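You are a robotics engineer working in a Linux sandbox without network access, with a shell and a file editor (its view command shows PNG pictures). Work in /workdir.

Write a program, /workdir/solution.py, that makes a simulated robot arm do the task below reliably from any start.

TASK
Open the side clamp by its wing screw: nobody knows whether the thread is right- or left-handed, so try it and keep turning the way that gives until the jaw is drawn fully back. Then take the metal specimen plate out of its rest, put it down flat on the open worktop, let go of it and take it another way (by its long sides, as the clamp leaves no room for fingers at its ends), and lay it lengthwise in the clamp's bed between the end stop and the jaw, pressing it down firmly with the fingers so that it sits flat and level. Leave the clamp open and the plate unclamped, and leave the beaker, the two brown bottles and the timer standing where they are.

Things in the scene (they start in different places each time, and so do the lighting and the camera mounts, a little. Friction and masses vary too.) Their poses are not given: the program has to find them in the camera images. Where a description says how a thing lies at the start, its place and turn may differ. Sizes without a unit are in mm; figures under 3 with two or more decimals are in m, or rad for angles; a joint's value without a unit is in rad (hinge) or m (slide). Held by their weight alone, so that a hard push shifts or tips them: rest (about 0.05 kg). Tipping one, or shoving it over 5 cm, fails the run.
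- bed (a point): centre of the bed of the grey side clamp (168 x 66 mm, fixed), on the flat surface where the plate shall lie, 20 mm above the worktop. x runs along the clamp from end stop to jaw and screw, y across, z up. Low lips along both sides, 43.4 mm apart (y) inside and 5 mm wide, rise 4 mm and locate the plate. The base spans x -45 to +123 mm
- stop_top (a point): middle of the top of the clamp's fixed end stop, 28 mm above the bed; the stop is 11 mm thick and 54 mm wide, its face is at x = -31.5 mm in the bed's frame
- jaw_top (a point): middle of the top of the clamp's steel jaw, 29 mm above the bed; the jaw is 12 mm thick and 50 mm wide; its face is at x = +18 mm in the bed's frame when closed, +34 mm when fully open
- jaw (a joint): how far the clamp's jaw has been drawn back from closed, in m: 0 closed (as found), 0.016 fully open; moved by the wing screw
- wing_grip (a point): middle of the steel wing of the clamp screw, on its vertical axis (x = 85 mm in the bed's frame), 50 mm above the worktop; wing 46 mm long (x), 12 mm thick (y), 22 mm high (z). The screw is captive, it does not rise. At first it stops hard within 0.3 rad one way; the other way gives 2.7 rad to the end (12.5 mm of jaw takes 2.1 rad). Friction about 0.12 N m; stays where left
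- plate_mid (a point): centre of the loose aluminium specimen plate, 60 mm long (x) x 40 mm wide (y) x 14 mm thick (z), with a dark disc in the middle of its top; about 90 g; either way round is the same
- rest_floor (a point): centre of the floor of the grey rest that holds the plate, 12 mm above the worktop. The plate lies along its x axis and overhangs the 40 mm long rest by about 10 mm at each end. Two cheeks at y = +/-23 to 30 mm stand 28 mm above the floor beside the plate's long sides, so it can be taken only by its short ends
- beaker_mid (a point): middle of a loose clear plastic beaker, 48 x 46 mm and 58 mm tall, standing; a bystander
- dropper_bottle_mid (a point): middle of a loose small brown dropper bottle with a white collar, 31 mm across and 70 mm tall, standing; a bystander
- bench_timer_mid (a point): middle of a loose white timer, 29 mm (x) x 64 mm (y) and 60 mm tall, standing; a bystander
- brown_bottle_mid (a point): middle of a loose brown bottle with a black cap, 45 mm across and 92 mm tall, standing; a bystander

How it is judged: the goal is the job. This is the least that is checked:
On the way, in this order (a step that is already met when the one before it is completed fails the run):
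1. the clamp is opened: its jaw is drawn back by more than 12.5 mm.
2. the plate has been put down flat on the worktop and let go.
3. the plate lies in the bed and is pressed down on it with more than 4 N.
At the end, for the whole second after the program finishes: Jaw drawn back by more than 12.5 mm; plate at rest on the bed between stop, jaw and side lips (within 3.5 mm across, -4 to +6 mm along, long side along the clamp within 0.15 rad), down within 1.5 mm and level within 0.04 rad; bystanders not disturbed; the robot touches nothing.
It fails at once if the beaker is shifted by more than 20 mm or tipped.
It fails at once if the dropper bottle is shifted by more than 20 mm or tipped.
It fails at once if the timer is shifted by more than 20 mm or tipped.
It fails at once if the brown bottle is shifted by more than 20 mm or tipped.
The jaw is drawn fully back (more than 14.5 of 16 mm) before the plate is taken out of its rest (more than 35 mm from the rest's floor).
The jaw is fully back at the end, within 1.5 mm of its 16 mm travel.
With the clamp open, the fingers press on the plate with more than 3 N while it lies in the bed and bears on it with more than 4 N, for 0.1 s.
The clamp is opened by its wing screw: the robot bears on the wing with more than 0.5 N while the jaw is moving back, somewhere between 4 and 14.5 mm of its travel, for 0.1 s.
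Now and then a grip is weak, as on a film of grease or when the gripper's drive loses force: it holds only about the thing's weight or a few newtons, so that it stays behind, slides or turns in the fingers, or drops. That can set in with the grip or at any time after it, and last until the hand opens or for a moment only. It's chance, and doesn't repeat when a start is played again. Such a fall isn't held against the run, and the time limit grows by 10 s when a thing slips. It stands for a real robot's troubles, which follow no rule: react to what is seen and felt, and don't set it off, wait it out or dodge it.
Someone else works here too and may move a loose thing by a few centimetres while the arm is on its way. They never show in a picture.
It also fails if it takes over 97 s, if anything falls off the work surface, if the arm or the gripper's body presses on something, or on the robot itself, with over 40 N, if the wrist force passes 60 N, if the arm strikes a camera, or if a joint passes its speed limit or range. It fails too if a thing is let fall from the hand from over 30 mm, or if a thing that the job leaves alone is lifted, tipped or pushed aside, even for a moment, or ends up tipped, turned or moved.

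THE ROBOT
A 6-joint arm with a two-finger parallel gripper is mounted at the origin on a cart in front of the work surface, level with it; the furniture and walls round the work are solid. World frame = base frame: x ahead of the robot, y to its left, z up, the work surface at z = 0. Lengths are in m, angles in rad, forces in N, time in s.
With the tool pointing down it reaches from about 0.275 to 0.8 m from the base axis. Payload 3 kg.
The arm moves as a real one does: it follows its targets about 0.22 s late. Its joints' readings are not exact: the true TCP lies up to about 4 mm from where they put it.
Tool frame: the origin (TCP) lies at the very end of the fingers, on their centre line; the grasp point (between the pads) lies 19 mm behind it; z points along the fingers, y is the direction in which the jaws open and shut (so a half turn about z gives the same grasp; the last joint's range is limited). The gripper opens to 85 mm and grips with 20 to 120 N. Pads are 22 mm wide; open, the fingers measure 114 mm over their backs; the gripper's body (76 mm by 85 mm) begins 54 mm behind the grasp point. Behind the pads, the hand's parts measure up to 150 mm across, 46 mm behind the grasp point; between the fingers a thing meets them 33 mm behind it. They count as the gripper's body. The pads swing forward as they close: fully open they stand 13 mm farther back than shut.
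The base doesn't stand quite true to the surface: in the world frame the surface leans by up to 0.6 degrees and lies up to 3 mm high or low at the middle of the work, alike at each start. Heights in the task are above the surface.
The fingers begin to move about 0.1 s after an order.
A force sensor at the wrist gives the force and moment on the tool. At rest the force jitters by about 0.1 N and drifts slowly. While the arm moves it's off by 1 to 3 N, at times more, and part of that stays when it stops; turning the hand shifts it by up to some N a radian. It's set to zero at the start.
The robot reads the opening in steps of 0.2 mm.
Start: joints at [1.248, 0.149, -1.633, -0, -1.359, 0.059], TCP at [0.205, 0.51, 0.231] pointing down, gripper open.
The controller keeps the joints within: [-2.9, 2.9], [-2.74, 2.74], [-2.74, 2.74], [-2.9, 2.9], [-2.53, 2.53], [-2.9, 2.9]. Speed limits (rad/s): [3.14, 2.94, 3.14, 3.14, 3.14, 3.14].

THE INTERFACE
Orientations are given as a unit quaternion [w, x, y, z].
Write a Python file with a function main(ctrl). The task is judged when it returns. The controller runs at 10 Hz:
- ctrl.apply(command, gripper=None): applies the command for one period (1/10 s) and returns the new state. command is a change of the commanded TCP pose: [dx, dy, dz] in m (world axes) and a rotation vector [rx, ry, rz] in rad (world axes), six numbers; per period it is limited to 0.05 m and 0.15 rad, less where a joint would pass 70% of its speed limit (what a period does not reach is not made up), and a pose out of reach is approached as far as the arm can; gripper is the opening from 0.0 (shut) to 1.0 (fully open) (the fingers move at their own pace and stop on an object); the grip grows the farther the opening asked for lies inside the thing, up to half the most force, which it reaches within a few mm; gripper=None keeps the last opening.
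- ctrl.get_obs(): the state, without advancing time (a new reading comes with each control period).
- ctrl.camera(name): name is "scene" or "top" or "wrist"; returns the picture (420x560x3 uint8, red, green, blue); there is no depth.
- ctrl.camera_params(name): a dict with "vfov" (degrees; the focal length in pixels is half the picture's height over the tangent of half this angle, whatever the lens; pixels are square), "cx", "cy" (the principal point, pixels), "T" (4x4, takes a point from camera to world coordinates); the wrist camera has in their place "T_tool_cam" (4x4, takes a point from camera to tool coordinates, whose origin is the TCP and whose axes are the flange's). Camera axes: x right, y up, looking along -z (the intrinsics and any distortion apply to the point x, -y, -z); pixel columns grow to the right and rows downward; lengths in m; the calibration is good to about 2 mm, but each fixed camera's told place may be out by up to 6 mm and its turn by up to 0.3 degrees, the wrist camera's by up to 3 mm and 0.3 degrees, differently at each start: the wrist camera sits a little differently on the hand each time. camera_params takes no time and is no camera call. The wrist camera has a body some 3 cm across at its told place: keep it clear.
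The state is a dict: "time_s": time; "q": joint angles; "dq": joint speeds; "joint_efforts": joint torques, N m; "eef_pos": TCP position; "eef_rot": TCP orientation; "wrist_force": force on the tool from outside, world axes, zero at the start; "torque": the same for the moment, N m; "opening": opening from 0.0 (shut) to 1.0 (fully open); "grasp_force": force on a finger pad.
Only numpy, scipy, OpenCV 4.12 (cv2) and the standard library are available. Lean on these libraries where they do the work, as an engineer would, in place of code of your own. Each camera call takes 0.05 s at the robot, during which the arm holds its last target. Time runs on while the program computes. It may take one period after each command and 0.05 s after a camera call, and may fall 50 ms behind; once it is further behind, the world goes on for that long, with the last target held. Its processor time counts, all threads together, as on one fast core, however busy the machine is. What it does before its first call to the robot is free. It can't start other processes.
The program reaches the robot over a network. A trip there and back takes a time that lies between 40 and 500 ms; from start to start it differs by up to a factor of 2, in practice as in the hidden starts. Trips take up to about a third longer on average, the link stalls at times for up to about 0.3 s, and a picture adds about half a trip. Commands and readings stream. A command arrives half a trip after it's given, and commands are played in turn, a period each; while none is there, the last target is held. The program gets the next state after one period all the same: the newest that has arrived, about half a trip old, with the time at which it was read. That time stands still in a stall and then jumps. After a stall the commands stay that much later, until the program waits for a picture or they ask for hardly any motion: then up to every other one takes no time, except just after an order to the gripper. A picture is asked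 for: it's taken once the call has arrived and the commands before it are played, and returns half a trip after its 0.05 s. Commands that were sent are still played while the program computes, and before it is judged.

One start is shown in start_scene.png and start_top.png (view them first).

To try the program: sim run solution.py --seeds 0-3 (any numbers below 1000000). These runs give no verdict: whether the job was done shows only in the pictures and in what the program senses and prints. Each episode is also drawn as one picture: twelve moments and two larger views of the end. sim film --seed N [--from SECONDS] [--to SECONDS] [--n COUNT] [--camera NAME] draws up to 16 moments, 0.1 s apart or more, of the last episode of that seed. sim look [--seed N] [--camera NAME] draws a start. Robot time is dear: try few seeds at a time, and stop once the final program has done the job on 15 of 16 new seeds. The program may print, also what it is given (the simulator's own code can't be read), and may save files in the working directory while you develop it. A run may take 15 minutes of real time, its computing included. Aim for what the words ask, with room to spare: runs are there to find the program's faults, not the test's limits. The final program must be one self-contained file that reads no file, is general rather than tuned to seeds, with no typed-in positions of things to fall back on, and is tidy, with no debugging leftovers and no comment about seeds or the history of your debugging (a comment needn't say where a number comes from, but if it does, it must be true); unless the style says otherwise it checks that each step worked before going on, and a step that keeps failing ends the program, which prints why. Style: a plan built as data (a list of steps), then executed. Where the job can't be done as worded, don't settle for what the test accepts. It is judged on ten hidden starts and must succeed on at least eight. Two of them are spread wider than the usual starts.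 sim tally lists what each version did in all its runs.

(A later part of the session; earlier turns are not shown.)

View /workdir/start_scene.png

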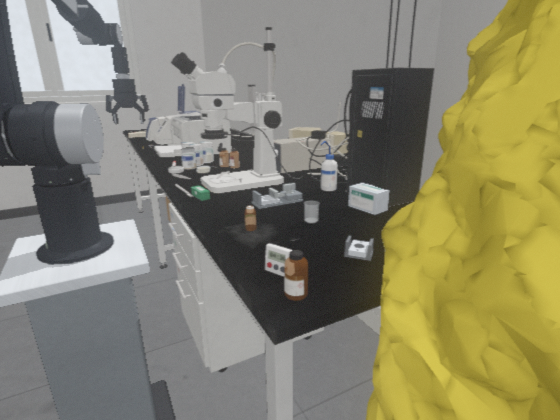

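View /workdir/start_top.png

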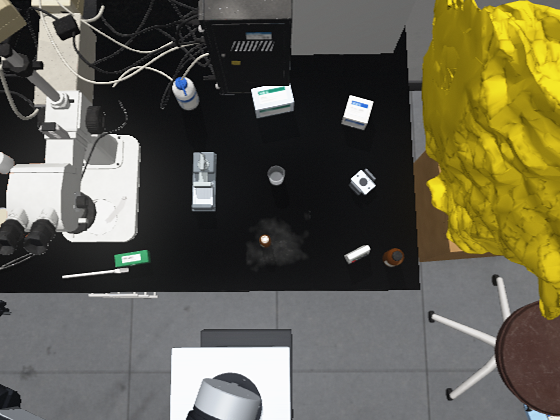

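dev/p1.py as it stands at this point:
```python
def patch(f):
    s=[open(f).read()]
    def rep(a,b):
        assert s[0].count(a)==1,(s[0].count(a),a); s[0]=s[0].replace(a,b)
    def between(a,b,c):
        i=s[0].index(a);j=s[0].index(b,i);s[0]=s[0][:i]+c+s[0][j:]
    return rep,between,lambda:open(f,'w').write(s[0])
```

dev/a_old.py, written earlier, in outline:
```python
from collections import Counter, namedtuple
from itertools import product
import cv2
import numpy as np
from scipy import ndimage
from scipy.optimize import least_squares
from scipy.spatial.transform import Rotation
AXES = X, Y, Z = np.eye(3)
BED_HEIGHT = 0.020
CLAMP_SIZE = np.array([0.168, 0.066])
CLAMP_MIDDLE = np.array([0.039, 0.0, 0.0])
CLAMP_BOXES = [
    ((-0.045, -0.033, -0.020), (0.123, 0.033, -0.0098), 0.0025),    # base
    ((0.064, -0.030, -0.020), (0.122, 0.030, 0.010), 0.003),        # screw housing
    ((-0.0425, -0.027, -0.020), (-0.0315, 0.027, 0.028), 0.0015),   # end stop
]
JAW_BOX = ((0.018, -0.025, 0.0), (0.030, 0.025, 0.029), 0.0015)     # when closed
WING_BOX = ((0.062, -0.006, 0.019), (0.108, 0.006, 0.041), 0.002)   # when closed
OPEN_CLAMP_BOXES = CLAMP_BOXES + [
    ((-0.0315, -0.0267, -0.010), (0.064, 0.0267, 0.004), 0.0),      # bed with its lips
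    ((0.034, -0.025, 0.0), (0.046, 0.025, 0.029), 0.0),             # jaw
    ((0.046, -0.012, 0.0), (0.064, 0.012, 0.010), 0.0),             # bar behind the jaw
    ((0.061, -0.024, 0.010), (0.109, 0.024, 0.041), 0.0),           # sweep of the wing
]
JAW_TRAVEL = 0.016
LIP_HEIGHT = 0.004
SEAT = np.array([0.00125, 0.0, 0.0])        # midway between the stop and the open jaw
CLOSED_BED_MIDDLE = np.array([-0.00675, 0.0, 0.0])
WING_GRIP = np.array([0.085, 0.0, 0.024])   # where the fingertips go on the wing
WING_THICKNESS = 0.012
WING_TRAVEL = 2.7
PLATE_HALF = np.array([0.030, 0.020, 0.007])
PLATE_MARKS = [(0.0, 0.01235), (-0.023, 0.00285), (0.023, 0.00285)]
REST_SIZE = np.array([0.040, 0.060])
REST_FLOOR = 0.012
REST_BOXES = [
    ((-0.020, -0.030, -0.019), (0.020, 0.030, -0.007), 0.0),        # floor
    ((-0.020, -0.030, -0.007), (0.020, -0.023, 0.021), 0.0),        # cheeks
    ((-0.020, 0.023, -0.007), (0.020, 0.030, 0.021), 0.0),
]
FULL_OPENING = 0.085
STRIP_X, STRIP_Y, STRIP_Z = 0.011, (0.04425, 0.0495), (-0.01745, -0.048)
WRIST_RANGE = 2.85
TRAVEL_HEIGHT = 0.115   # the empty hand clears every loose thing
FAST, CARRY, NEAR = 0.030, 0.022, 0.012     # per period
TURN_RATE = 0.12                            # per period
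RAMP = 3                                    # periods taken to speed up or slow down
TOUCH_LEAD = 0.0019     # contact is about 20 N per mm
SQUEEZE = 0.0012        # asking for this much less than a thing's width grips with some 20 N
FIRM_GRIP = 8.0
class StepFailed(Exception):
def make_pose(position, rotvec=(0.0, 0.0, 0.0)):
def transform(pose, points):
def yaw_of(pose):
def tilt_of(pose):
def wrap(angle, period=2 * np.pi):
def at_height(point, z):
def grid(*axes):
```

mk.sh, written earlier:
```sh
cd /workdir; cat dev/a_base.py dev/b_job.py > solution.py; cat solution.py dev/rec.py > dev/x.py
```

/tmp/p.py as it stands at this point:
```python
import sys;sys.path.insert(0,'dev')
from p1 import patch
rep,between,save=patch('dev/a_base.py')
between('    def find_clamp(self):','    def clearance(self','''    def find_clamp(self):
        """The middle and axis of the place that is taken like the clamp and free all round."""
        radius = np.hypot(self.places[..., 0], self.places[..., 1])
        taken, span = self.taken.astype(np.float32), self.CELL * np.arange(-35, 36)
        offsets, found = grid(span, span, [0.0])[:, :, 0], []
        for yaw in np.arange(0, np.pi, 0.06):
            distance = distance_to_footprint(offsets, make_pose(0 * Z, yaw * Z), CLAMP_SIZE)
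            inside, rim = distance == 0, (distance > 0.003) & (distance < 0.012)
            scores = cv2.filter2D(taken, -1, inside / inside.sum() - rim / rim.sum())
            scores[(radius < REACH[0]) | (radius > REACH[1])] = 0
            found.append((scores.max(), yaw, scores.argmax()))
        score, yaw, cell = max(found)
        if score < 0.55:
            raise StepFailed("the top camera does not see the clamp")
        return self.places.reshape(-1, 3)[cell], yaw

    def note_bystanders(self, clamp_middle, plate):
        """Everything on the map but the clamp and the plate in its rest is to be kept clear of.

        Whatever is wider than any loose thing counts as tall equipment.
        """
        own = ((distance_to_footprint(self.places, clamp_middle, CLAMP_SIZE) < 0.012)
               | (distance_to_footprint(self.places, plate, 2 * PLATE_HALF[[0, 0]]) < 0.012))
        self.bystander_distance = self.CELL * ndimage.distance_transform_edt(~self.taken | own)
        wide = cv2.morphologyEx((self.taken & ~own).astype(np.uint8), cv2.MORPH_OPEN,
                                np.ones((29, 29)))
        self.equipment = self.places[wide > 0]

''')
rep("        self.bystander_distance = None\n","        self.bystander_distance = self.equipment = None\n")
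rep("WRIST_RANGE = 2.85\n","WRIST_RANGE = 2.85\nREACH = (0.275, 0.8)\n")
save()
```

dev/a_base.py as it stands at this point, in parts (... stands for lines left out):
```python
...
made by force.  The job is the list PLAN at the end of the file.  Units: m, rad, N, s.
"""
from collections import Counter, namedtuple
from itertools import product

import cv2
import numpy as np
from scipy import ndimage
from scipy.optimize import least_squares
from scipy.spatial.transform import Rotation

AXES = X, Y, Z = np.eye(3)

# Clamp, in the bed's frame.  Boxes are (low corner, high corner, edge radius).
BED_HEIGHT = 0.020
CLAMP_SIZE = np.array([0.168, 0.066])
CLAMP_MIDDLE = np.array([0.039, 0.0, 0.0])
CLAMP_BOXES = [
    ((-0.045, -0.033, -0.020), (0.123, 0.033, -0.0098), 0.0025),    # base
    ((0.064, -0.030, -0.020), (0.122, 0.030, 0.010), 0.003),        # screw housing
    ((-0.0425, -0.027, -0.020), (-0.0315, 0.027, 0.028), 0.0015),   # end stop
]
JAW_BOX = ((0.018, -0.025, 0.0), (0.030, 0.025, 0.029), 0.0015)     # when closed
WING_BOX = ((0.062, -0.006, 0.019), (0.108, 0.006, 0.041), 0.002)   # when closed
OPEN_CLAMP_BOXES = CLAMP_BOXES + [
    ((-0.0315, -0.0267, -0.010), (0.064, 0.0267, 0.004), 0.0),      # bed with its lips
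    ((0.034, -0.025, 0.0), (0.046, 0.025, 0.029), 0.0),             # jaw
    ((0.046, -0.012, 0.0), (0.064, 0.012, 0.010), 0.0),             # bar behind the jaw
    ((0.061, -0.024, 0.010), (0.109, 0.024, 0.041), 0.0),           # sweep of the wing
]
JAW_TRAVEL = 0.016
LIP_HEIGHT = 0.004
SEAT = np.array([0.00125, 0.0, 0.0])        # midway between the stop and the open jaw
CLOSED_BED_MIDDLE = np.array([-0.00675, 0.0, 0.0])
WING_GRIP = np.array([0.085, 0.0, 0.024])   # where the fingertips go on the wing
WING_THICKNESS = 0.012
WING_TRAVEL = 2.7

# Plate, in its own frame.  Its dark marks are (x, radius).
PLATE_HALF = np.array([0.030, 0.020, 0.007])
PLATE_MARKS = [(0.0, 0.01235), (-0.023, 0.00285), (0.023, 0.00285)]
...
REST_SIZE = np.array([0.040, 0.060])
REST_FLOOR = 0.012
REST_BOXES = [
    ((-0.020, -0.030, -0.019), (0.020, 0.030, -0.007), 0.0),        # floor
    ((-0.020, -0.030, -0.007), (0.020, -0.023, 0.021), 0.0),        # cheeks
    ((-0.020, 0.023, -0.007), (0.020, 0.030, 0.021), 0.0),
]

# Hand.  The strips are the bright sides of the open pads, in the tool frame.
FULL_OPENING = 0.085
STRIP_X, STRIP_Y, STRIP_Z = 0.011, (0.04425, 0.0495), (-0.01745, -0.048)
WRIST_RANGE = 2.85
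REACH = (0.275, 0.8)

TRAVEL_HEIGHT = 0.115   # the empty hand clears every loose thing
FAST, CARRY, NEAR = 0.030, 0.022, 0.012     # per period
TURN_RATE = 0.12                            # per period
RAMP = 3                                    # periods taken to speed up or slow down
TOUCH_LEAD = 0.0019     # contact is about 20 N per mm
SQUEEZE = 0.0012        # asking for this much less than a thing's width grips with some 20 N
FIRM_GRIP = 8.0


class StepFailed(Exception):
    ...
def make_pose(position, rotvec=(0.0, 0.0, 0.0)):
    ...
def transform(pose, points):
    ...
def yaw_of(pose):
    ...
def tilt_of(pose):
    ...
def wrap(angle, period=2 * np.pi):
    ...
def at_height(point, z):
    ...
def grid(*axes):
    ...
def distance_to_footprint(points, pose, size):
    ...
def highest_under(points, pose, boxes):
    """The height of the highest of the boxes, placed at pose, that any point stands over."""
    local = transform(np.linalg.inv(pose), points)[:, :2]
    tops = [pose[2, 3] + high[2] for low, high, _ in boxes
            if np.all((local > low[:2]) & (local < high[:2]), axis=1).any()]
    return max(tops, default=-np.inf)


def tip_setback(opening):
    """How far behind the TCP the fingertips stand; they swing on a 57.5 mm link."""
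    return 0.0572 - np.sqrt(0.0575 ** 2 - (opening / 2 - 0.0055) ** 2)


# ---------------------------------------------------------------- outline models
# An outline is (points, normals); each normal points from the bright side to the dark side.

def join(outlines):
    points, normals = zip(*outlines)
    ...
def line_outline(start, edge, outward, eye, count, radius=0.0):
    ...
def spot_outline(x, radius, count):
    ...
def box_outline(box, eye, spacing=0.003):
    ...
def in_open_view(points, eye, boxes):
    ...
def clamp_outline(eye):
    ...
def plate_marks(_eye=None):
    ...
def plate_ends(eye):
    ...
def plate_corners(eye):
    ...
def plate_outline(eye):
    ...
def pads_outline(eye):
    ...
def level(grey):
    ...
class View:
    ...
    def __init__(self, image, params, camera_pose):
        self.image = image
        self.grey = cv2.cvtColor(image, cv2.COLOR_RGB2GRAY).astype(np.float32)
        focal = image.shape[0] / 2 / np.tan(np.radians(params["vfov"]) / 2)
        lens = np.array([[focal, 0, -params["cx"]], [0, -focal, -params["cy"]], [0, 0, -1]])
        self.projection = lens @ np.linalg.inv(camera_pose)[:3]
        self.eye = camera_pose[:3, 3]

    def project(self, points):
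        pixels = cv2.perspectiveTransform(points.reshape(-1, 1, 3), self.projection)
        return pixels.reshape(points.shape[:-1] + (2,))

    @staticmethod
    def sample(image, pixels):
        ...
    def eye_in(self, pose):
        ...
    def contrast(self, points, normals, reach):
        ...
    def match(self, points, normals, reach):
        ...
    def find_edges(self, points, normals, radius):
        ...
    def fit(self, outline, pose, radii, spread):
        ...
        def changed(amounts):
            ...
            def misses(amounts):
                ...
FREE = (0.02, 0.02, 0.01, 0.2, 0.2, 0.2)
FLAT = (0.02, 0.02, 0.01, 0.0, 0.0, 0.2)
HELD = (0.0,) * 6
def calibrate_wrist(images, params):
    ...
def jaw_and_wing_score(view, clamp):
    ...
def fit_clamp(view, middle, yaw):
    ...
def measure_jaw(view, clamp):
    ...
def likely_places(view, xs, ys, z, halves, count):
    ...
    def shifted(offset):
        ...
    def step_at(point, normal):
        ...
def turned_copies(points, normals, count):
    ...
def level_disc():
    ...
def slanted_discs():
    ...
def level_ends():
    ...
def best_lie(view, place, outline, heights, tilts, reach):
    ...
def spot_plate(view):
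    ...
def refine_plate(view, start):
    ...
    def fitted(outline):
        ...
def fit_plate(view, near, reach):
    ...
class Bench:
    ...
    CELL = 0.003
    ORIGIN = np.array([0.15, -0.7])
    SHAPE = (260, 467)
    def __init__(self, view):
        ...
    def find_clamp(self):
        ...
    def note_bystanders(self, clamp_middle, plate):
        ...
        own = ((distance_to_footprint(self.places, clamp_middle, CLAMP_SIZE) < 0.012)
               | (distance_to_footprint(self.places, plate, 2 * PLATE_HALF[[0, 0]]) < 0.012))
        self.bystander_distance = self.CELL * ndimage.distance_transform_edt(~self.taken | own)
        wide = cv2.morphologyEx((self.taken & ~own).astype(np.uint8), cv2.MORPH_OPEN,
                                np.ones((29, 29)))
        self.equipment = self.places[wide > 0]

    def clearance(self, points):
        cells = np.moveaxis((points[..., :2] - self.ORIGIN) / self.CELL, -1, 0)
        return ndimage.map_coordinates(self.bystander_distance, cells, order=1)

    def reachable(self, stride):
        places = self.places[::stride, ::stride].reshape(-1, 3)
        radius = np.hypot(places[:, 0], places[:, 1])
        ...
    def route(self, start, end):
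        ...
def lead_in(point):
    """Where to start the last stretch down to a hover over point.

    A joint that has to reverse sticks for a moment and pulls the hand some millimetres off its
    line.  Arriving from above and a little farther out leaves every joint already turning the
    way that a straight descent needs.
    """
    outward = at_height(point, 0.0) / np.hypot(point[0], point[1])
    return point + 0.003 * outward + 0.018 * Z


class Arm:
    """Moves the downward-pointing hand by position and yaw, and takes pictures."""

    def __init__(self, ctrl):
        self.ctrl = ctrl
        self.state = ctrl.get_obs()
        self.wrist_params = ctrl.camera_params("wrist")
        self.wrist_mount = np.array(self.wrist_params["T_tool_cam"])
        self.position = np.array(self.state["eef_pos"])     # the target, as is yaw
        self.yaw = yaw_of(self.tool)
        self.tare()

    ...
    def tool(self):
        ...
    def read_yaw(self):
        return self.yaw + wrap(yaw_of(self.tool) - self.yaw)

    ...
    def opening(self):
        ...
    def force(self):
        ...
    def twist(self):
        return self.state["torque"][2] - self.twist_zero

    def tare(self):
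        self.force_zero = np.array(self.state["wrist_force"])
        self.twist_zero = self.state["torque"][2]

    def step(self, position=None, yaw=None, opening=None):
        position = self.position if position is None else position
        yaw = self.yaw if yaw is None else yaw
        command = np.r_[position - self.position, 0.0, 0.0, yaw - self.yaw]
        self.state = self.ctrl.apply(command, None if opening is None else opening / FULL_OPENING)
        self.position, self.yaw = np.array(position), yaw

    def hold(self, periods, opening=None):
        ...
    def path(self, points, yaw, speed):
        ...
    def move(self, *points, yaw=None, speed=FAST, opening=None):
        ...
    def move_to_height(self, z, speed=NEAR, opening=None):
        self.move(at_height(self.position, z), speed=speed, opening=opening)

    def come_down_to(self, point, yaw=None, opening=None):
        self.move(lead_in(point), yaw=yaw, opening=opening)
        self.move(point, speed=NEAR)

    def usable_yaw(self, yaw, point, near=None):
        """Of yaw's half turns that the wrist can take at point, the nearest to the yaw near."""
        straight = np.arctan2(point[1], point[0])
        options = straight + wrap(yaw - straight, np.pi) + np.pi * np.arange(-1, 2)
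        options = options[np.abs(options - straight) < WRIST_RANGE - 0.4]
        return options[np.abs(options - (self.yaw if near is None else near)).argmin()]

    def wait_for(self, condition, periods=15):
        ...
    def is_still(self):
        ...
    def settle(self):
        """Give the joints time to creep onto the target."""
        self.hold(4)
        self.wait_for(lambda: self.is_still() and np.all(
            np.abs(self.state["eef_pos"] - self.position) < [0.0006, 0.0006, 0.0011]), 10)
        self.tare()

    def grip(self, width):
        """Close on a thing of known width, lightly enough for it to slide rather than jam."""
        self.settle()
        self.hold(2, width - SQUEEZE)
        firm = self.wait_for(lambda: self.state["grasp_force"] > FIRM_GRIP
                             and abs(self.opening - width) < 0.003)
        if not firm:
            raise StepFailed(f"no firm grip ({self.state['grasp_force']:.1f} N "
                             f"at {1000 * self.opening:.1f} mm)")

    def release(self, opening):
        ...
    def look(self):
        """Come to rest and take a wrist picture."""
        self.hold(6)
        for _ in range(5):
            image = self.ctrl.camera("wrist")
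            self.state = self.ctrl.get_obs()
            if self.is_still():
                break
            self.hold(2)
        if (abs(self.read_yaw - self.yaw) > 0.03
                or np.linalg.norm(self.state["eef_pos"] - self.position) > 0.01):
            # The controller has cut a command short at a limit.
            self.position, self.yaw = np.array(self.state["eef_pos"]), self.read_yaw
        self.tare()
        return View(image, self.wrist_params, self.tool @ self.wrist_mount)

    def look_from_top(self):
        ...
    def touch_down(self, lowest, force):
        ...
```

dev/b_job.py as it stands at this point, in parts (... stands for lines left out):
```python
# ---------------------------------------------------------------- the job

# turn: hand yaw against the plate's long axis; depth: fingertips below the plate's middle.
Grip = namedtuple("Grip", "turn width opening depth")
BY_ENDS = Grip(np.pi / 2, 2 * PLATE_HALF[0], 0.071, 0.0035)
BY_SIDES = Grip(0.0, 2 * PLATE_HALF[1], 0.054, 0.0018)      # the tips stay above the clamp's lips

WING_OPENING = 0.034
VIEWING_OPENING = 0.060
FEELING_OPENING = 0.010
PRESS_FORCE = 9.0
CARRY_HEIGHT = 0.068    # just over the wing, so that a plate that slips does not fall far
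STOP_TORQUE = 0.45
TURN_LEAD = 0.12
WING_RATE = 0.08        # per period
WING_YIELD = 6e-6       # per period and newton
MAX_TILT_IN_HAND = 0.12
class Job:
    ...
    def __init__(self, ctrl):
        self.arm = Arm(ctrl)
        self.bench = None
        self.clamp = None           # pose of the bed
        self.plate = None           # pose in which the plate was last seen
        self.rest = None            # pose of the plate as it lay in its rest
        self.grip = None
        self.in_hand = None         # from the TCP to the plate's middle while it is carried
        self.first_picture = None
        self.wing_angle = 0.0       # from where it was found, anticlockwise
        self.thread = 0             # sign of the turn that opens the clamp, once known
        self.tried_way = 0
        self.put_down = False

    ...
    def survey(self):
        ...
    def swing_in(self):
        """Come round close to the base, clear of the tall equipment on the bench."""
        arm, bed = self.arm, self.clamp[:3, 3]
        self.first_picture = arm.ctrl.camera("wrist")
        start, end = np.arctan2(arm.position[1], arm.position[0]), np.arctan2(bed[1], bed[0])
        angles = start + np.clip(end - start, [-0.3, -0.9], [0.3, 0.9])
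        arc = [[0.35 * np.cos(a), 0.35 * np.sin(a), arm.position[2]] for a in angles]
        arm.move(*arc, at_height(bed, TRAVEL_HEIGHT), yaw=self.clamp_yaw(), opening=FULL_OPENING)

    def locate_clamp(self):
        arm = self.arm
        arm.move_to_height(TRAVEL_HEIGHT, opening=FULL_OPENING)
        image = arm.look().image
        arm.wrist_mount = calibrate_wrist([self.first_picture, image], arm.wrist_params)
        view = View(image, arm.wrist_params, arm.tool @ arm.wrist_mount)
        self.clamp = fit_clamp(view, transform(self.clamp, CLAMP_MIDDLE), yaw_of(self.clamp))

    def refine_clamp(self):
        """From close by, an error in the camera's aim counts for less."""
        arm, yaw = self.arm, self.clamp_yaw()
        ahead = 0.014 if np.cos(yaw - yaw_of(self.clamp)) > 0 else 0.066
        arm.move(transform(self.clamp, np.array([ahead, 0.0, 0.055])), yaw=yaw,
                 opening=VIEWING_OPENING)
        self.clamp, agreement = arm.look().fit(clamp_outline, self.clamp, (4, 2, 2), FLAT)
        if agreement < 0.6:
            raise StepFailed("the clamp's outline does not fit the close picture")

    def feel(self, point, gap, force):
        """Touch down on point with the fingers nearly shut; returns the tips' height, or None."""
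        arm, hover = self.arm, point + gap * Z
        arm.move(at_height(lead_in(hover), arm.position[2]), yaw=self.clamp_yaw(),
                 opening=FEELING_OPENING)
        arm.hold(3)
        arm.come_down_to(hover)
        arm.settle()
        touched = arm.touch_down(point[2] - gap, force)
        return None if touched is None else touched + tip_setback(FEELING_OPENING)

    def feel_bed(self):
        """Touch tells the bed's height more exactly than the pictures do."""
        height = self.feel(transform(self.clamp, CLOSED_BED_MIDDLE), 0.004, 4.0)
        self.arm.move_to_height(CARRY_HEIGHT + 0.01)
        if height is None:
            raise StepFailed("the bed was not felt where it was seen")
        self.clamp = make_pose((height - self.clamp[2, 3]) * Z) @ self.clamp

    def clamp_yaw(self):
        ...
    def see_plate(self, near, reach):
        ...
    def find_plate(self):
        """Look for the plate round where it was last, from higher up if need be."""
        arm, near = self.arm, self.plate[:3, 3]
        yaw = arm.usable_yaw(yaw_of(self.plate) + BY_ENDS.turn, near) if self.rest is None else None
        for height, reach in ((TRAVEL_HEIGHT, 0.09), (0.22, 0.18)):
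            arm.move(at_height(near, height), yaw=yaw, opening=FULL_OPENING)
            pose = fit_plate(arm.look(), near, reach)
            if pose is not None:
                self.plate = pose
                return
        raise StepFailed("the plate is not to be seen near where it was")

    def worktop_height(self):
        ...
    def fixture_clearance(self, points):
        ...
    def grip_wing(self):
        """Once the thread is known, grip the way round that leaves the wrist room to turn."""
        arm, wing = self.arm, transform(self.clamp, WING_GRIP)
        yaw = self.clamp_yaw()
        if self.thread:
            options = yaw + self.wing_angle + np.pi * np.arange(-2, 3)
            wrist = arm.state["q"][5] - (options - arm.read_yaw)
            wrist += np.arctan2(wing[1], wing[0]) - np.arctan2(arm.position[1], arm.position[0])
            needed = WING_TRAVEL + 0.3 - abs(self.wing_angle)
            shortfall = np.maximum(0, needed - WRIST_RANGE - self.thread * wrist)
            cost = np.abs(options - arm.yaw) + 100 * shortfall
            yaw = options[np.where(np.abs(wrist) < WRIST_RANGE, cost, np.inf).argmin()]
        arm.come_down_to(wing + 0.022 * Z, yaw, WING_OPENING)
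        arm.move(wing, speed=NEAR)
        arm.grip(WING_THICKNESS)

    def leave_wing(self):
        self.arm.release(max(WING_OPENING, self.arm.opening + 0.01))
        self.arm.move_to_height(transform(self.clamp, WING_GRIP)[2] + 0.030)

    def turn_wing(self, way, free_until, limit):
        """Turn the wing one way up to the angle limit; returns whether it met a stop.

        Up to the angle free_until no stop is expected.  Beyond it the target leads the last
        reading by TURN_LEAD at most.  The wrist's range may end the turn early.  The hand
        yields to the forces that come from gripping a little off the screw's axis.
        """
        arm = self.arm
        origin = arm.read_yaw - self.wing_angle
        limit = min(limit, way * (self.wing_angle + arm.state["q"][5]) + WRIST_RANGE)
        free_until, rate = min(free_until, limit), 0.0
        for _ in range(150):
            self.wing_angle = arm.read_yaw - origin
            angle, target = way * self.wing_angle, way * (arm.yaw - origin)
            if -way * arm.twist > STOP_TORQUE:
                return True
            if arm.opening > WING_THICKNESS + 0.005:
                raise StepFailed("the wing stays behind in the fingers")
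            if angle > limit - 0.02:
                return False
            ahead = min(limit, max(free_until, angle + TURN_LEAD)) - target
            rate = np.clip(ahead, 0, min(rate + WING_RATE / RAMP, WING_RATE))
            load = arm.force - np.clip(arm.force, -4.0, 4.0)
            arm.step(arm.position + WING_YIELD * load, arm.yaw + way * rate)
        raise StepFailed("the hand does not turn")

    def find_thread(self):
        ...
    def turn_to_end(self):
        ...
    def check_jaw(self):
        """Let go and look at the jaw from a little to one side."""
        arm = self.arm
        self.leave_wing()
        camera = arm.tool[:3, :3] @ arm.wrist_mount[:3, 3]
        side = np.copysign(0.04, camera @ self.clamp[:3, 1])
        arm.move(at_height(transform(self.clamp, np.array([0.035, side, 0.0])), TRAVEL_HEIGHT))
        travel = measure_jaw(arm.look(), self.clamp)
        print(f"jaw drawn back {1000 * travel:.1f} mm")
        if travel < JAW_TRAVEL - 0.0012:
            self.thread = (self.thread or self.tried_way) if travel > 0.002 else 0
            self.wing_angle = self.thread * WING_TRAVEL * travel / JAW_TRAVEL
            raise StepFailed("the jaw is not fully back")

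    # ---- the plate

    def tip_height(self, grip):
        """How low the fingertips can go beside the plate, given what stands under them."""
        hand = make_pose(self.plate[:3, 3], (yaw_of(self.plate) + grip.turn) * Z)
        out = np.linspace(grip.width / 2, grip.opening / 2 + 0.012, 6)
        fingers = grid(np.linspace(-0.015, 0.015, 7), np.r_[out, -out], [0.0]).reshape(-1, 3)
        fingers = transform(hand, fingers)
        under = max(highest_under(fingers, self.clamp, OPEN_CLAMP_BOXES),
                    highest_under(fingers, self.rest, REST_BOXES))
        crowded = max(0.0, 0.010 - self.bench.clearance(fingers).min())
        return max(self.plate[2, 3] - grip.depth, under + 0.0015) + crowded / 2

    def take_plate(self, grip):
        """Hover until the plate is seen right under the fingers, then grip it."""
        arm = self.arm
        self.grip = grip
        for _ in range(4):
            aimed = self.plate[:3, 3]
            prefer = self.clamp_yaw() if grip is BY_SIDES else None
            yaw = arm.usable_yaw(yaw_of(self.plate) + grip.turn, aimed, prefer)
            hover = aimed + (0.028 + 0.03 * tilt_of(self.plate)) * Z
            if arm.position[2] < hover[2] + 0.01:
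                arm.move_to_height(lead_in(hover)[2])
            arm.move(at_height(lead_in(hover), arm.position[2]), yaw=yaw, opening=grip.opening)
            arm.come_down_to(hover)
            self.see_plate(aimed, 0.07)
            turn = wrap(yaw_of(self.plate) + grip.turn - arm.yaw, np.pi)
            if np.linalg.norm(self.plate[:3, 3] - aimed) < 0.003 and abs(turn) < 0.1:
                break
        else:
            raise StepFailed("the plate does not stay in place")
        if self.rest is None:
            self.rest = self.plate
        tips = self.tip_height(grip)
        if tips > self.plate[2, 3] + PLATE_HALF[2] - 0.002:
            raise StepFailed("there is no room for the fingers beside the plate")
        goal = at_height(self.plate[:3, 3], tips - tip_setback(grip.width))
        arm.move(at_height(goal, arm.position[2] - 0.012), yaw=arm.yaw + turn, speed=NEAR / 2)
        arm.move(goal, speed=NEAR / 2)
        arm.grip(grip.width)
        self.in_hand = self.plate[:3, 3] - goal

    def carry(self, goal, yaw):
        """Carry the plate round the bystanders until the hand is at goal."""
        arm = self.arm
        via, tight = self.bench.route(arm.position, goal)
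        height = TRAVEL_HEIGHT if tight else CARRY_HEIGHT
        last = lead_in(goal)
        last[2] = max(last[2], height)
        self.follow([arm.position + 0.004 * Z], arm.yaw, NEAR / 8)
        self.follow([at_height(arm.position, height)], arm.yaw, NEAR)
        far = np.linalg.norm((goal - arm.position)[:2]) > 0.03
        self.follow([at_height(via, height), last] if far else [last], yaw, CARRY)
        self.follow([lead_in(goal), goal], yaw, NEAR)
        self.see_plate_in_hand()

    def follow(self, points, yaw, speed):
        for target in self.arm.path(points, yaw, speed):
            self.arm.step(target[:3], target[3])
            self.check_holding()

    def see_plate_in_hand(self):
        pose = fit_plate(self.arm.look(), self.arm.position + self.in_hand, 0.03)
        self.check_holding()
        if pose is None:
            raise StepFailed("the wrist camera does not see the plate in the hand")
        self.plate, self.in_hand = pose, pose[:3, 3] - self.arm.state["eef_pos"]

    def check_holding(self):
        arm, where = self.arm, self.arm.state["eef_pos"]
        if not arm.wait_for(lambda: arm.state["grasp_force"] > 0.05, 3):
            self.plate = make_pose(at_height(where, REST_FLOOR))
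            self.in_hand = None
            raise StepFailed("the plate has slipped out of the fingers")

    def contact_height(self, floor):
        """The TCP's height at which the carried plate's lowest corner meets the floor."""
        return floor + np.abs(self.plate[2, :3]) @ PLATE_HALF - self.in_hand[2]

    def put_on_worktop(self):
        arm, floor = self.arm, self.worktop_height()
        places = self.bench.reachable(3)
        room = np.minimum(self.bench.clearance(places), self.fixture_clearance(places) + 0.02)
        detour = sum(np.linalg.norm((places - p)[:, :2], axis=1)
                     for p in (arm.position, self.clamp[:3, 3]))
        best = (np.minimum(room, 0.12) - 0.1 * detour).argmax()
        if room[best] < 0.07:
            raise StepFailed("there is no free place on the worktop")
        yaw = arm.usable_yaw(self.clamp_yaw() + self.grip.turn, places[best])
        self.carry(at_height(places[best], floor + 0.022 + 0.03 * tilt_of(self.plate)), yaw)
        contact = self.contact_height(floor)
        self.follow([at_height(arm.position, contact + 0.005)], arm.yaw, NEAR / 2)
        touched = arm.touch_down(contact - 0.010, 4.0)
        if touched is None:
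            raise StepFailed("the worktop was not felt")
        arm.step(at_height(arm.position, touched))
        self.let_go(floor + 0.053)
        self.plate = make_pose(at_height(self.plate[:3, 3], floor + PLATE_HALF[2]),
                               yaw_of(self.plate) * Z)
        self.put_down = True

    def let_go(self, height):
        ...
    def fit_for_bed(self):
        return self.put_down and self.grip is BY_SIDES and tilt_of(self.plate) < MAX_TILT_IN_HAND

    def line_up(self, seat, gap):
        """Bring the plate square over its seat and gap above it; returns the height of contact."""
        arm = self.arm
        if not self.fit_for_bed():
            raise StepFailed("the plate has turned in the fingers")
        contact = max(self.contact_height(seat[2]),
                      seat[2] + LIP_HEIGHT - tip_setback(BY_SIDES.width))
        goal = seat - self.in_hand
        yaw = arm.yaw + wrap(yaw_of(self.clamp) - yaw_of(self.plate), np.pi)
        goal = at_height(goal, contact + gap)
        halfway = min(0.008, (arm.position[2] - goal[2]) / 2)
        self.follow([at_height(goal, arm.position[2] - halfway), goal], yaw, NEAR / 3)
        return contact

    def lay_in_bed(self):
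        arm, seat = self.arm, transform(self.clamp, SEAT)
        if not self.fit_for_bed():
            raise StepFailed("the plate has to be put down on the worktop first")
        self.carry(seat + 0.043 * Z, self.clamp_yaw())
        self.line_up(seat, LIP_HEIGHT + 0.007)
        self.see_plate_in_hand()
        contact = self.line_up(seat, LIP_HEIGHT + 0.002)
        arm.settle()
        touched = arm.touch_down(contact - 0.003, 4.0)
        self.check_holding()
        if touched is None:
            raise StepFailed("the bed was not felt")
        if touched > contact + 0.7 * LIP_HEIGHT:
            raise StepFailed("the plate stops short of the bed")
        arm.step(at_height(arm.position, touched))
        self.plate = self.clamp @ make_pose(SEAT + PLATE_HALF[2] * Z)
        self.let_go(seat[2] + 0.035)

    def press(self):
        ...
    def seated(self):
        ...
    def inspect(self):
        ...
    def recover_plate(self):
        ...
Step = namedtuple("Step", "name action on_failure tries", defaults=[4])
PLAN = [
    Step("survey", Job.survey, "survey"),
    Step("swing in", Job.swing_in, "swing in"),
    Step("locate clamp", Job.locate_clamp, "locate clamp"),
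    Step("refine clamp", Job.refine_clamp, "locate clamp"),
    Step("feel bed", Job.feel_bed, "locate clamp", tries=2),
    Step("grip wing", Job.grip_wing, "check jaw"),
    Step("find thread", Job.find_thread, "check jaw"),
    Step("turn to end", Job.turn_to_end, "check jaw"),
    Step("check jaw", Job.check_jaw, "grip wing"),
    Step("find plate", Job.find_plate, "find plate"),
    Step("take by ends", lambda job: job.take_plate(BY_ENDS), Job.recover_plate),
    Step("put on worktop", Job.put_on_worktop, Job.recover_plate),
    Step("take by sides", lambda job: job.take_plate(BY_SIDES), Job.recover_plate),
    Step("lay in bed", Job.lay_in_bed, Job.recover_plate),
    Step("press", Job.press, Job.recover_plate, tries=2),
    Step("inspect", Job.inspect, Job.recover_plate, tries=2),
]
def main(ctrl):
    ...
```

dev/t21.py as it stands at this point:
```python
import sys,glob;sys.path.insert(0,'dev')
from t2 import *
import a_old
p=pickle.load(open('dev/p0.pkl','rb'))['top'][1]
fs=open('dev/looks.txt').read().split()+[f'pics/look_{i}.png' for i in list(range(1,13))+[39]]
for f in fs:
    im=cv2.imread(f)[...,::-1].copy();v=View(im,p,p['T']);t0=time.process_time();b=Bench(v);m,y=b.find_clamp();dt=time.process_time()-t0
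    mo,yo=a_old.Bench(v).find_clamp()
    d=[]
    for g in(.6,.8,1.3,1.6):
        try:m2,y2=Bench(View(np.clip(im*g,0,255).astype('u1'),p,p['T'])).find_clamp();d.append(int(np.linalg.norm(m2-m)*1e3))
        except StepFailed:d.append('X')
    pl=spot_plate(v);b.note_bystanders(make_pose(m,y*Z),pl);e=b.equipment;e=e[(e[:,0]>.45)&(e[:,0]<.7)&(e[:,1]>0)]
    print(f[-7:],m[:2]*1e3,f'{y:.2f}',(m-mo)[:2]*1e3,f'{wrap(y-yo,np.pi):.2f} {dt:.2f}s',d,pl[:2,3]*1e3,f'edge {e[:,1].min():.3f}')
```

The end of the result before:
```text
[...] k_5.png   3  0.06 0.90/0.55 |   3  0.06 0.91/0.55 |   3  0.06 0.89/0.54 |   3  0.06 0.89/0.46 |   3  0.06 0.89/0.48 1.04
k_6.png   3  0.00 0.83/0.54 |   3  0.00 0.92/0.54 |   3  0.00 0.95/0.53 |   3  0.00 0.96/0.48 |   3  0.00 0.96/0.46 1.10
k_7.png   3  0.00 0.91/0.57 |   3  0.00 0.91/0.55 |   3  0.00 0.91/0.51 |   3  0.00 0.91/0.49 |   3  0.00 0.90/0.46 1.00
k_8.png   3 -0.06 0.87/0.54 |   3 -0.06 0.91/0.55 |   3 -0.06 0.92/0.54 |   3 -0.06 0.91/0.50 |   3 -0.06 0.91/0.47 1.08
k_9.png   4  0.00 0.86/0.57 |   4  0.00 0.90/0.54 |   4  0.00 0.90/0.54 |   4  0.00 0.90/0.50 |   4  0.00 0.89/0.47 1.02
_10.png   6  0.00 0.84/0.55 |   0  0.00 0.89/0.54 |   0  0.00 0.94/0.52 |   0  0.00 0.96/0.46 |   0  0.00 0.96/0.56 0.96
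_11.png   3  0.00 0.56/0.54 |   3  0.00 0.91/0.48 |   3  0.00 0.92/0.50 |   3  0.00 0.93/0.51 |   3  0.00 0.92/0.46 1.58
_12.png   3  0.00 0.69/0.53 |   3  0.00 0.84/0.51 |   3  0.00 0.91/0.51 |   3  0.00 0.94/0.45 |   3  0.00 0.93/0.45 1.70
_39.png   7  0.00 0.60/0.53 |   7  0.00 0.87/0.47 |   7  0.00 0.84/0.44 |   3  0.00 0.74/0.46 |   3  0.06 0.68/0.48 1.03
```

```bash
cd /workdir && cat > /tmp/p.py <<'E'
import sys;sys.path.insert(0,'dev')
from p1 import patch
rep,between,save=patch('dev/a_base.py')
rep("from scipy import ndimage\n","from scipy import ndimage, signal\n")
rep("""            scores = cv2.filter2D(taken, -1, inside / inside.sum() - rim / rim.sum())
""","""            template = np.float32(inside / inside.sum() - rim / rim.sum())
            scores = signal.fftconvolve(taken, template, "same")
""")
rep("        self.bystander_distance = self.equipment = None\n","        self.bystander_distance = self.equipment = None\n")
rep("    def clearance(self, points):",'''    def lean_at(self, point):
        """How the hand must lean at point for the wrist's housing to pass the tall equipment.

        The housing sticks out to the arm's left.  Returns a rotation vector.
        """
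        offsets = (self.equipment - point) * [1, 1, 0]
        beside = offsets[(offsets[:, 1] > 0) & (offsets[:, 0] > -0.03)]
        nearest = min(beside[np.argsort(np.linalg.norm(beside, axis=1))[:1]], default=Y, key=len)
        room = np.linalg.norm(nearest)
        return np.clip((WRIST_ROOM - room) / WRIST_HEIGHT, 0, MAX_LEAN) * np.cross(nearest / room, Z)

    def clearance(self, points):''')
rep("""        beside = offsets[(offsets[:, 1] > 0) & (offsets[:, 0] > -0.03)]
        nearest = min(beside[np.argsort(np.linalg.norm(beside, axis=1))[:1]], default=Y, key=len)
        room = np.linalg.norm(nearest)
        return np.clip((WRIST_ROOM - room) / WRIST_HEIGHT, 0, MAX_LEAN) * np.cross(nearest / room, Z)
""","""        distances = np.linalg.norm(offsets, axis=1)
        near = (distances < WRIST_ROOM) & (offsets[:, 1] > 0) & (offsets[:, 0] > -0.03)
        if not near.any():
            return UPRIGHT
        axis = np.cross(offsets[near].mean(0), Z)
        angle = min((WRIST_ROOM - distances[near].min()) / WRIST_HEIGHT, MAX_LEAN)
        return angle * axis / np.linalg.norm(axis)
""")
rep("REACH = (0.275, 0.8)\n","""REACH = (0.275, 0.8)
WRIST_HEIGHT = 0.32     # above the TCP
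WRIST_ROOM = 0.10       # the upright hand needs this much between the TCP and tall equipment
MAX_LEAN = 0.19
UPRIGHT = np.zeros(3)
""")
rep("FULL_OPENING = 0.085\n","FULL_OPENING = 0.085\nPAD_WIDTH, PAD_THICKNESS = 0.022, 0.007\n")
rep("TURN_RATE = 0.12                            # per period\n","TURN_RATE, LEAN_RATE = 0.12, 0.03           # per period\n")
rep('''def tip_setback(opening):''','''def attitude(yaw, lean):
    """The turn that takes the upright hand at zero yaw to the given yaw and lean."""
    return Rotation.from_rotvec(lean) * Rotation.from_rotvec(yaw * Z)


def tip_setback(opening):''')
rep('''    return 0.0572 - np.sqrt(0.0575 ** 2 - (opening / 2 - 0.0055) ** 2)
''','''    return 0.0572 - np.sqrt(0.0575 ** 2 - (opening / 2 - 0.0055) ** 2)


def tip_drop(opening, yaw, lean):
    """How much lower than the middle between the fingertips a lean puts their lowest corner."""
    return np.abs(attitude(yaw, lean).as_matrix()[2, :2]) @ [PAD_WIDTH / 2,
                                                             opening / 2 + PAD_THICKNESS]
''')
# View in another frame
rep('''    def project(self, points):''','''    def in_frame(self, frame):
        """The same picture, with points given in frame."""
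        return View(self.image, self.params, np.linalg.inv(frame) @ self.camera_pose)

    def project(self, points):''')
rep("        self.image = image\n","        self.image, self.params, self.camera_pose = image, params, camera_pose\n")
# Arm
rep('"""Moves the downward-pointing hand by position and yaw, and takes pictures."""','"""Moves the downward-pointing hand by position, yaw and lean, and takes pictures."""')
rep("""# the target, as is yaw
        self.yaw = yaw_of(self.tool)
""","""# the target, as are yaw and lean
        self.yaw, self.lean = yaw_of(self.tool), UPRIGHT
""")
rep("""        return self.yaw + wrap(yaw_of(self.tool) - self.yaw)
""","""        upright = make_pose(0 * Z, -self.lean) @ self.tool
        return self.yaw + wrap(yaw_of(upright) - self.yaw)

    @property
    def up(self):
        \"\"\"The direction from the fingertips to the wrist.\"\"\"
        return Rotation.from_rotvec(self.lean).apply(Z)
""")
between("    def step(self, position=None","    def usable_yaw",'''    def lowest_tip(self, opening):
        """How far above the TCP the lowest corner of the fingertips is."""
        return tip_setback(opening) - tip_drop(opening, self.yaw, self.lean)

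    def step(self, position=None, yaw=None, lean=None, opening=None):
        position, yaw, lean = self.or_present(position, yaw, lean)
        turn = attitude(yaw, lean) * attitude(self.yaw, self.lean).inv()
        self.state = self.ctrl.apply(np.r_[position - self.position, turn.as_rotvec()],
                                     None if opening is None else opening / FULL_OPENING)
        self.position, self.yaw, self.lean = np.array(position), yaw, lean

    def or_present(self, *target):
        present = self.position, self.yaw, self.lean
        return [old if new is None else new for new, old in zip(target, present)]

    def hold(self, periods, opening=None):
        for _ in range(periods):
            self.step(opening=opening)

    def path(self, points, speed, yaw=None, lean=None):
        """Targets (position, yaw, lean), one per period, through the points, corners rounded."""
        _, yaw, lean = self.or_present(None, yaw, lean)
        corners = np.array([self.position, *points])
        along = np.r_[0, np.cumsum(np.linalg.norm(np.diff(corners, axis=0), axis=1) + 1e-9)]
        count = 1 + int(max(along[-1] / speed, abs(yaw - self.yaw) / TURN_RATE,
                            np.linalg.norm(lean - self.lean) / LEAN_RATE))
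        share = np.clip(np.arange(2 - RAMP, count + RAMP) / count, 0, 1)
        columns = [np.interp(share * along[-1], along, axis) for axis in corners.T]
        columns += [old + share * (new - old)
                    for old, new in zip(np.r_[self.yaw, self.lean], np.r_[yaw, lean])]
        rows = np.column_stack([np.convolve(c, np.ones(RAMP) / RAMP, "valid") for c in columns])
        return [(row[:3], row[3], row[4:]) for row in rows]

    def move(self, *points, speed=FAST, yaw=None, lean=None, opening=None):
        for target in self.path(points, speed, yaw, lean):
            self.step(*target, opening)

    def move_to_height(self, z, speed=NEAR, opening=None):
        self.move(at_height(self.position, z), speed=speed, opening=opening)

    def come_down_to(self, point, **posture):
        self.move(lead_in(point), **posture)
        self.move(point, speed=NEAR)

''')
rep("""            self.position, self.yaw = np.array(self.state["eef_pos"]), self.read_yaw
""","""            self.lean = np.cross(self.tool[:3, 2], Z)
            self.position, self.yaw = np.array(self.state["eef_pos"]), self.read_yaw
""")
rep("    def grip(self, width):\n","    def grip(self, width):\n")
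rep("""    def clearance(self, points):
        cells = np.moveaxis((points[..., :2] - self.ORIGIN) / self.CELL, -1, 0)""","""    def clearance(self, points):
        cells = np.moveaxis((points - self.places[0, 0])[..., :2] / self.CELL, -1, 0)""")
rep("    def lean_at(self, point):",'''    def align(self, clamp_middle):
        """Shift the map so that the clamp is where the wrist camera has found it."""
        shift = (clamp_middle - self.clamp_middle) * [1, 1, 0]
        self.places, self.equipment = self.places + shift, self.equipment + shift
        self.clamp_middle = clamp_middle

    def lean_at(self, point):''')
rep("        self.bystander_distance = self.equipment = None\n","        self.clamp_middle = self.bystander_distance = self.equipment = None\n")
rep("        self.equipment = self.places[wide > 0]\n","        self.equipment, self.clamp_middle = self.places[wide > 0], clamp_middle[:3, 3]\n")
save()

rep,between,save=patch('dev/b_job.py')
rep("        self.in_hand = None         # from the TCP","        self.gripped_at = None      # the hand's attitude when it gripped the plate\n        self.in_hand = None         # from the TCP")
rep("""        arm.move(*arc, at_height(bed, TRAVEL_HEIGHT), yaw=self.clamp_yaw(), opening=FULL_OPENING)
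""","""        arm.move(*arc, at_height(bed, TRAVEL_HEIGHT), yaw=self.clamp_yaw(),
                 lean=self.bench.lean_at(bed), opening=FULL_OPENING)
""")
rep("""CLAMP_MIDDLE), yaw_of(self.clamp))
""","""CLAMP_MIDDLE), yaw_of(self.clamp))
        self.bench.align(transform(self.clamp, CLAMP_MIDDLE))
""")
rep("""        arm.move(transform(self.clamp, np.array([ahead, 0.0, 0.055])), yaw=yaw,
                 opening=VIEWING_OPENING)
""","""        spot = transform(self.clamp, np.array([ahead, 0.0, 0.055]))
        arm.move(spot, yaw=yaw, lean=self.bench.lean_at(spot), opening=VIEWING_OPENING)
""")
between("        arm, hover = self.arm, point + gap * Z","    def feel_bed",'''        arm = self.arm
        arm.move(at_height(lead_in(point), arm.position[2]), yaw=self.clamp_yaw(),
                 lean=self.bench.lean_at(self.clamp[:3, 3]), opening=FEELING_OPENING)
        arm.hold(3)
        tips = arm.lowest_tip(FEELING_OPENING)
        arm.come_down_to(point + (gap - tips) * Z)
        arm.settle()
        touched = arm.touch_down(point[2] - gap - tips, force)
        return None if touched is None else touched + tips

''')
rep("""        arm.come_down_to(wing + 0.022 * Z, yaw, WING_OPENING)
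        arm.move(wing, speed=NEAR)
""","""        arm.come_down_to(wing + 0.015 * Z, yaw=yaw, lean=self.bench.lean_at(wing),
                         opening=WING_OPENING)
        arm.move(wing - WING_DEPTH * arm.up, speed=NEAR)
""")
rep("transform(self.clamp, WING_GRIP)[2] + 0.030","transform(self.clamp, WING_GRIP)[2] + 0.022")
rep("WING_OPENING = 0.034\n","WING_OPENING = 0.034\nWING_DEPTH = 0.008      # from the middle of the grip to the fingertips\n")
between("        camera = arm.tool[:3, :3] @","        travel = measure_jaw",'''        camera = arm.tool[:3, :3] @ arm.wrist_mount[:3, 3] @ self.clamp[:3, 1]
        spots = [at_height(transform(self.clamp, np.array([0.035, side - camera, 0.0])),
                           TRAVEL_HEIGHT) for side in (-0.065, 0.065)]
        spot = min(spots, key=lambda s: np.linalg.norm(s - arm.position)
                   + np.linalg.norm(self.bench.lean_at(s)))
        arm.move(spot, lean=self.bench.lean_at(spot))
''')
rep("""            arm.move(at_height(near, height), yaw=yaw, opening=FULL_OPENING)
""","""            arm.move(at_height(near, height), yaw=yaw, lean=self.bench.lean_at(near),
                     opening=FULL_OPENING)
""")
between("    def tip_height(self, grip):","    def follow(self",'''    def tip_height(self, grip):
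        """How low the fingertips can go beside the plate, given what stands under them."""
        middle, yaw = self.plate[:3, 3], yaw_of(self.plate) + grip.turn
        out = np.linspace(grip.width / 2, grip.opening / 2 + 0.012, 6)
        fingers = grid(np.linspace(-0.015, 0.015, 7), np.r_[out, -out], [0.0]).reshape(-1, 3)
        fingers = transform(make_pose(middle, yaw * Z), fingers)
        under = max(highest_under(fingers, self.clamp, OPEN_CLAMP_BOXES),
                    highest_under(fingers, self.rest, REST_BOXES), self.worktop_height())
        under += tip_drop(grip.width, yaw, self.bench.lean_at(middle))
        crowded = max(0.0, 0.010 - self.bench.clearance(fingers).min())
        return max(middle[2] - grip.depth, under + 0.0015) + crowded / 2

    def take_plate(self, grip):
        """Hover until the plate is seen right under the fingers, then grip it."""
        arm = self.arm
        self.grip = grip
        for _ in range(4):
            aimed = self.plate[:3, 3]
            prefer = self.clamp_yaw() if grip is BY_SIDES else None
            yaw = arm.usable_yaw(yaw_of(self.plate) + grip.turn, aimed, prefer)
            hover = aimed + (0.028 + 0.03 * tilt_of(self.plate)) * Z
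            if arm.position[2] < hover[2] + 0.01:
                arm.move_to_height(lead_in(hover)[2])
            arm.move(at_height(lead_in(hover), arm.position[2]), yaw=yaw,
                     lean=self.bench.lean_at(aimed), opening=grip.opening)
            arm.come_down_to(hover)
            self.see_plate(aimed, 0.07)
            turn = wrap(yaw_of(self.plate) + grip.turn - arm.yaw, np.pi)
            if np.linalg.norm(self.plate[:3, 3] - aimed) < 0.003 and abs(turn) < 0.1:
                break
        else:
            raise StepFailed("the plate does not stay in place")
        if self.rest is None:
            self.rest = self.plate
        middle, tips = self.plate[:3, 3], self.tip_height(grip)
        if tips > middle[2] + PLATE_HALF[2] - 0.002:
            raise StepFailed("there is no room for the fingers beside the plate")
        goal = middle - (middle[2] - tips + tip_setback(grip.width)) * arm.up
        arm.move(at_height(goal, arm.position[2] - 0.012), yaw=arm.yaw + turn, speed=NEAR / 2)
        arm.move(goal, speed=NEAR / 2)
        arm.grip(grip.width)
        self.in_hand, self.gripped_at = middle - goal, attitude(arm.yaw, arm.lean)

    def turned_with_hand(self):
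        """A frame at the TCP that was level when the plate was gripped and has turned with it."""
        turn = attitude(self.arm.yaw, self.arm.lean) * self.gripped_at.inv()
        return make_pose(self.arm.position, turn.as_rotvec())

    def carry(self, goal, yaw, lean):
        """Carry the plate round the bystanders until the hand is at goal."""
        arm = self.arm
        via, tight = self.bench.route(arm.position, goal)
        height = TRAVEL_HEIGHT if tight else CARRY_HEIGHT
        last = lead_in(goal)
        last[2] = max(last[2], height)
        self.follow([arm.position + 0.004 * Z], NEAR / 8)
        self.follow([at_height(arm.position, height)], NEAR)
        far = np.linalg.norm((goal - arm.position)[:2]) > 0.03
        self.follow([at_height(via, height), last] if far else [last], CARRY, yaw, lean)
        self.follow([lead_in(goal), goal], NEAR)
        self.see_plate_in_hand()

''')
between("    def follow(self","    def check_holding",'''    def follow(self, points, speed, yaw=None, lean=None):
        for target in self.arm.path(points, speed, yaw, lean):
            self.arm.step(*target)
            self.check_holding()

    def see_plate_in_hand(self):
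        view, frame = self.arm.look(), self.turned_with_hand()
        pose = fit_plate(view.in_frame(frame), self.in_hand[2] * Z, 0.03)
        self.check_holding()
        if pose is None:
            raise StepFailed("the wrist camera does not see the plate in the hand")
        self.plate = frame @ pose
        self.in_hand = self.plate[:3, 3] - self.arm.state["eef_pos"]

''')
rep('''    def contact_height(self, floor):
        """The TCP's height at which the carried plate's lowest corner meets the floor."""
        return floor + np.abs(self.plate[2, :3]) @ PLATE_HALF - self.in_hand[2]
''','''    def contact_height(self, floor, ledge=0.0):
        """The TCP's height at which the carried plate meets the floor, or a finger its ledge."""
        return floor + max(np.abs(self.plate[2, :3]) @ PLATE_HALF - self.in_hand[2],
                           ledge - self.arm.lowest_tip(self.grip.width))
''')
between("        yaw = arm.usable_yaw(self.clamp_yaw() + self.grip.turn","        touched = arm.touch_down(contact - 0.010",'''        place = at_height(places[best], floor + 0.025 + 0.03 * tilt_of(self.plate))
        self.carry(place, *self.level_posture(place))
        contact = self.contact_height(floor)
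        self.follow([at_height(arm.position, contact + 0.005)], NEAR / 2)
''')
rep("    def put_on_worktop(self):",'''    def level_posture(self, place):
        """The yaw and lean with which the hand holds the plate level at place."""
        arm, sideways = self.arm, self.gripped_at.inv().apply(Z) * [1, 1, 0]
        if np.linalg.norm(sideways) < 0.02:
            yaw = arm.usable_yaw(self.clamp_yaw() + self.grip.turn, place)
        else:   # swing about the base, so that the hand goes on leaning the same way
            yaw = arm.yaw + np.arctan2(place[1], place[0]) - np.arctan2(*arm.position[1::-1])
        return yaw, Rotation.from_rotvec(yaw * Z).apply(np.cross(sideways, Z))

    def put_on_worktop(self):''')
rep("""        return self.put_down and self.grip is BY_SIDES and tilt_of(self.plate) < MAX_TILT_IN_HAND
""","""        tilt = tilt_of(np.linalg.inv(self.turned_with_hand()) @ self.plate)
        return self.put_down and self.grip is BY_SIDES and tilt < MAX_TILT_IN_HAND
""")
rep("""        contact = max(self.contact_height(seat[2]),
                      seat[2] + LIP_HEIGHT - tip_setback(BY_SIDES.width))
        goal = seat - self.in_hand
""","""        contact = self.contact_height(seat[2], LIP_HEIGHT)
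        goal = seat + PLATE_HALF[2] * self.plate[:3, 2] - self.in_hand
""")
rep("goal], yaw, NEAR / 3)","goal], NEAR / 3, yaw)")
rep("self.carry(seat + 0.043 * Z, self.clamp_yaw())","self.carry(seat + 0.043 * Z, self.clamp_yaw(), self.bench.lean_at(self.clamp[:3, 3]))")
save()
rep,between,save=patch('dev/a_base.py')
rep("WING_GRIP = np.array([0.085, 0.0, 0.024])   # where the fingertips go on the wing","WING_GRIP = np.array([0.085, 0.0, 0.032])   # middle of the grip on the wing")
save()
E
python3 /tmp/p.py; sh dev/mk.sh; sed -i 's/import a_old/import a_old/' dev/t21.py; python3 dev/t21.py | tail -14
```

```text
_38.png [ 429.0 -373.0] 2.82 [ 0.9 -0.1] -0.03 0.39s [0, 0, 0, 0] [601.0 -24.0] edge 0.278
k_1.png [480.0  65.0] 2.70 [-1.8  1.0] -0.00 0.42s [3, 0, 0, 0] [ 499.0 -294.0] edge 0.260
k_2.png [ 642.0 -220.0] 0.42 [ 1.1 -0.3] -0.00 0.39s [0, 0, 3, 3] [526.0 192.0] edge 0.287
k_3.png [585.0  41.0] 2.82 [-0.6 -0.8] 0.02 0.72s [0, 0, 0, 0] [ 592.0 -303.0] edge 0.269
k_4.png [ 513.0 -298.0] 0.06 [-1.1 -1.1] -0.03 0.51s [0, 0, 0, 0] [571.0  39.0] edge 0.266
k_5.png [609.0 -28.0] 2.82 [1.4 0.6] 0.03 0.38s [0, 0, 3, 3] [ 487.0 -369.0] edge 0.287
k_6.png [ 525.0 -358.0] 3.00 [-1.6  0.8] 0.02 0.36s [4, 0, 0, 0] [478.0 177.0] edge 0.269
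k_7.png [507.0 134.0] 3.00 [ 0.3 -0.9] -0.01 0.39s [0, 0, 0, 0] [ 649.0 -174.0] edge 0.272
k_8.png [ 570.0 -241.0] 2.88 [ 0.5 -0.2] -0.03 0.40s [0, 0, 0, 0] [562.0 201.0] edge 0.305
k_9.png [585.0  95.0] 0.30 [-1.3  0.6] 0.01 0.36s [0, 3, 0, 0] [ 463.0 -318.0] edge 0.278
_10.png [ 534.0 -328.0] 0.24 [-0.7  1.3] -0.00 0.43s [3, 3, 0, 0] [442.0 153.0] edge 0.251
_11.png [543.0  98.0] 2.88 [-0.5  0.3] 0.03 0.39s [0, 0, 0, 0] [ 523.0 -306.0] edge 0.290
_12.png [498.0 107.0] 2.70 [ 1.3 -1.4] -0.00 0.35s [3, 0, 0, 0] [ 571.0 -210.0] edge 0.269
_39.png [546.0 239.0] 0.12 [-338.3   56.0] -0.50 0.39s [3, 3, 0, 3] [ 517.0 -123.0] edge 0.293
```

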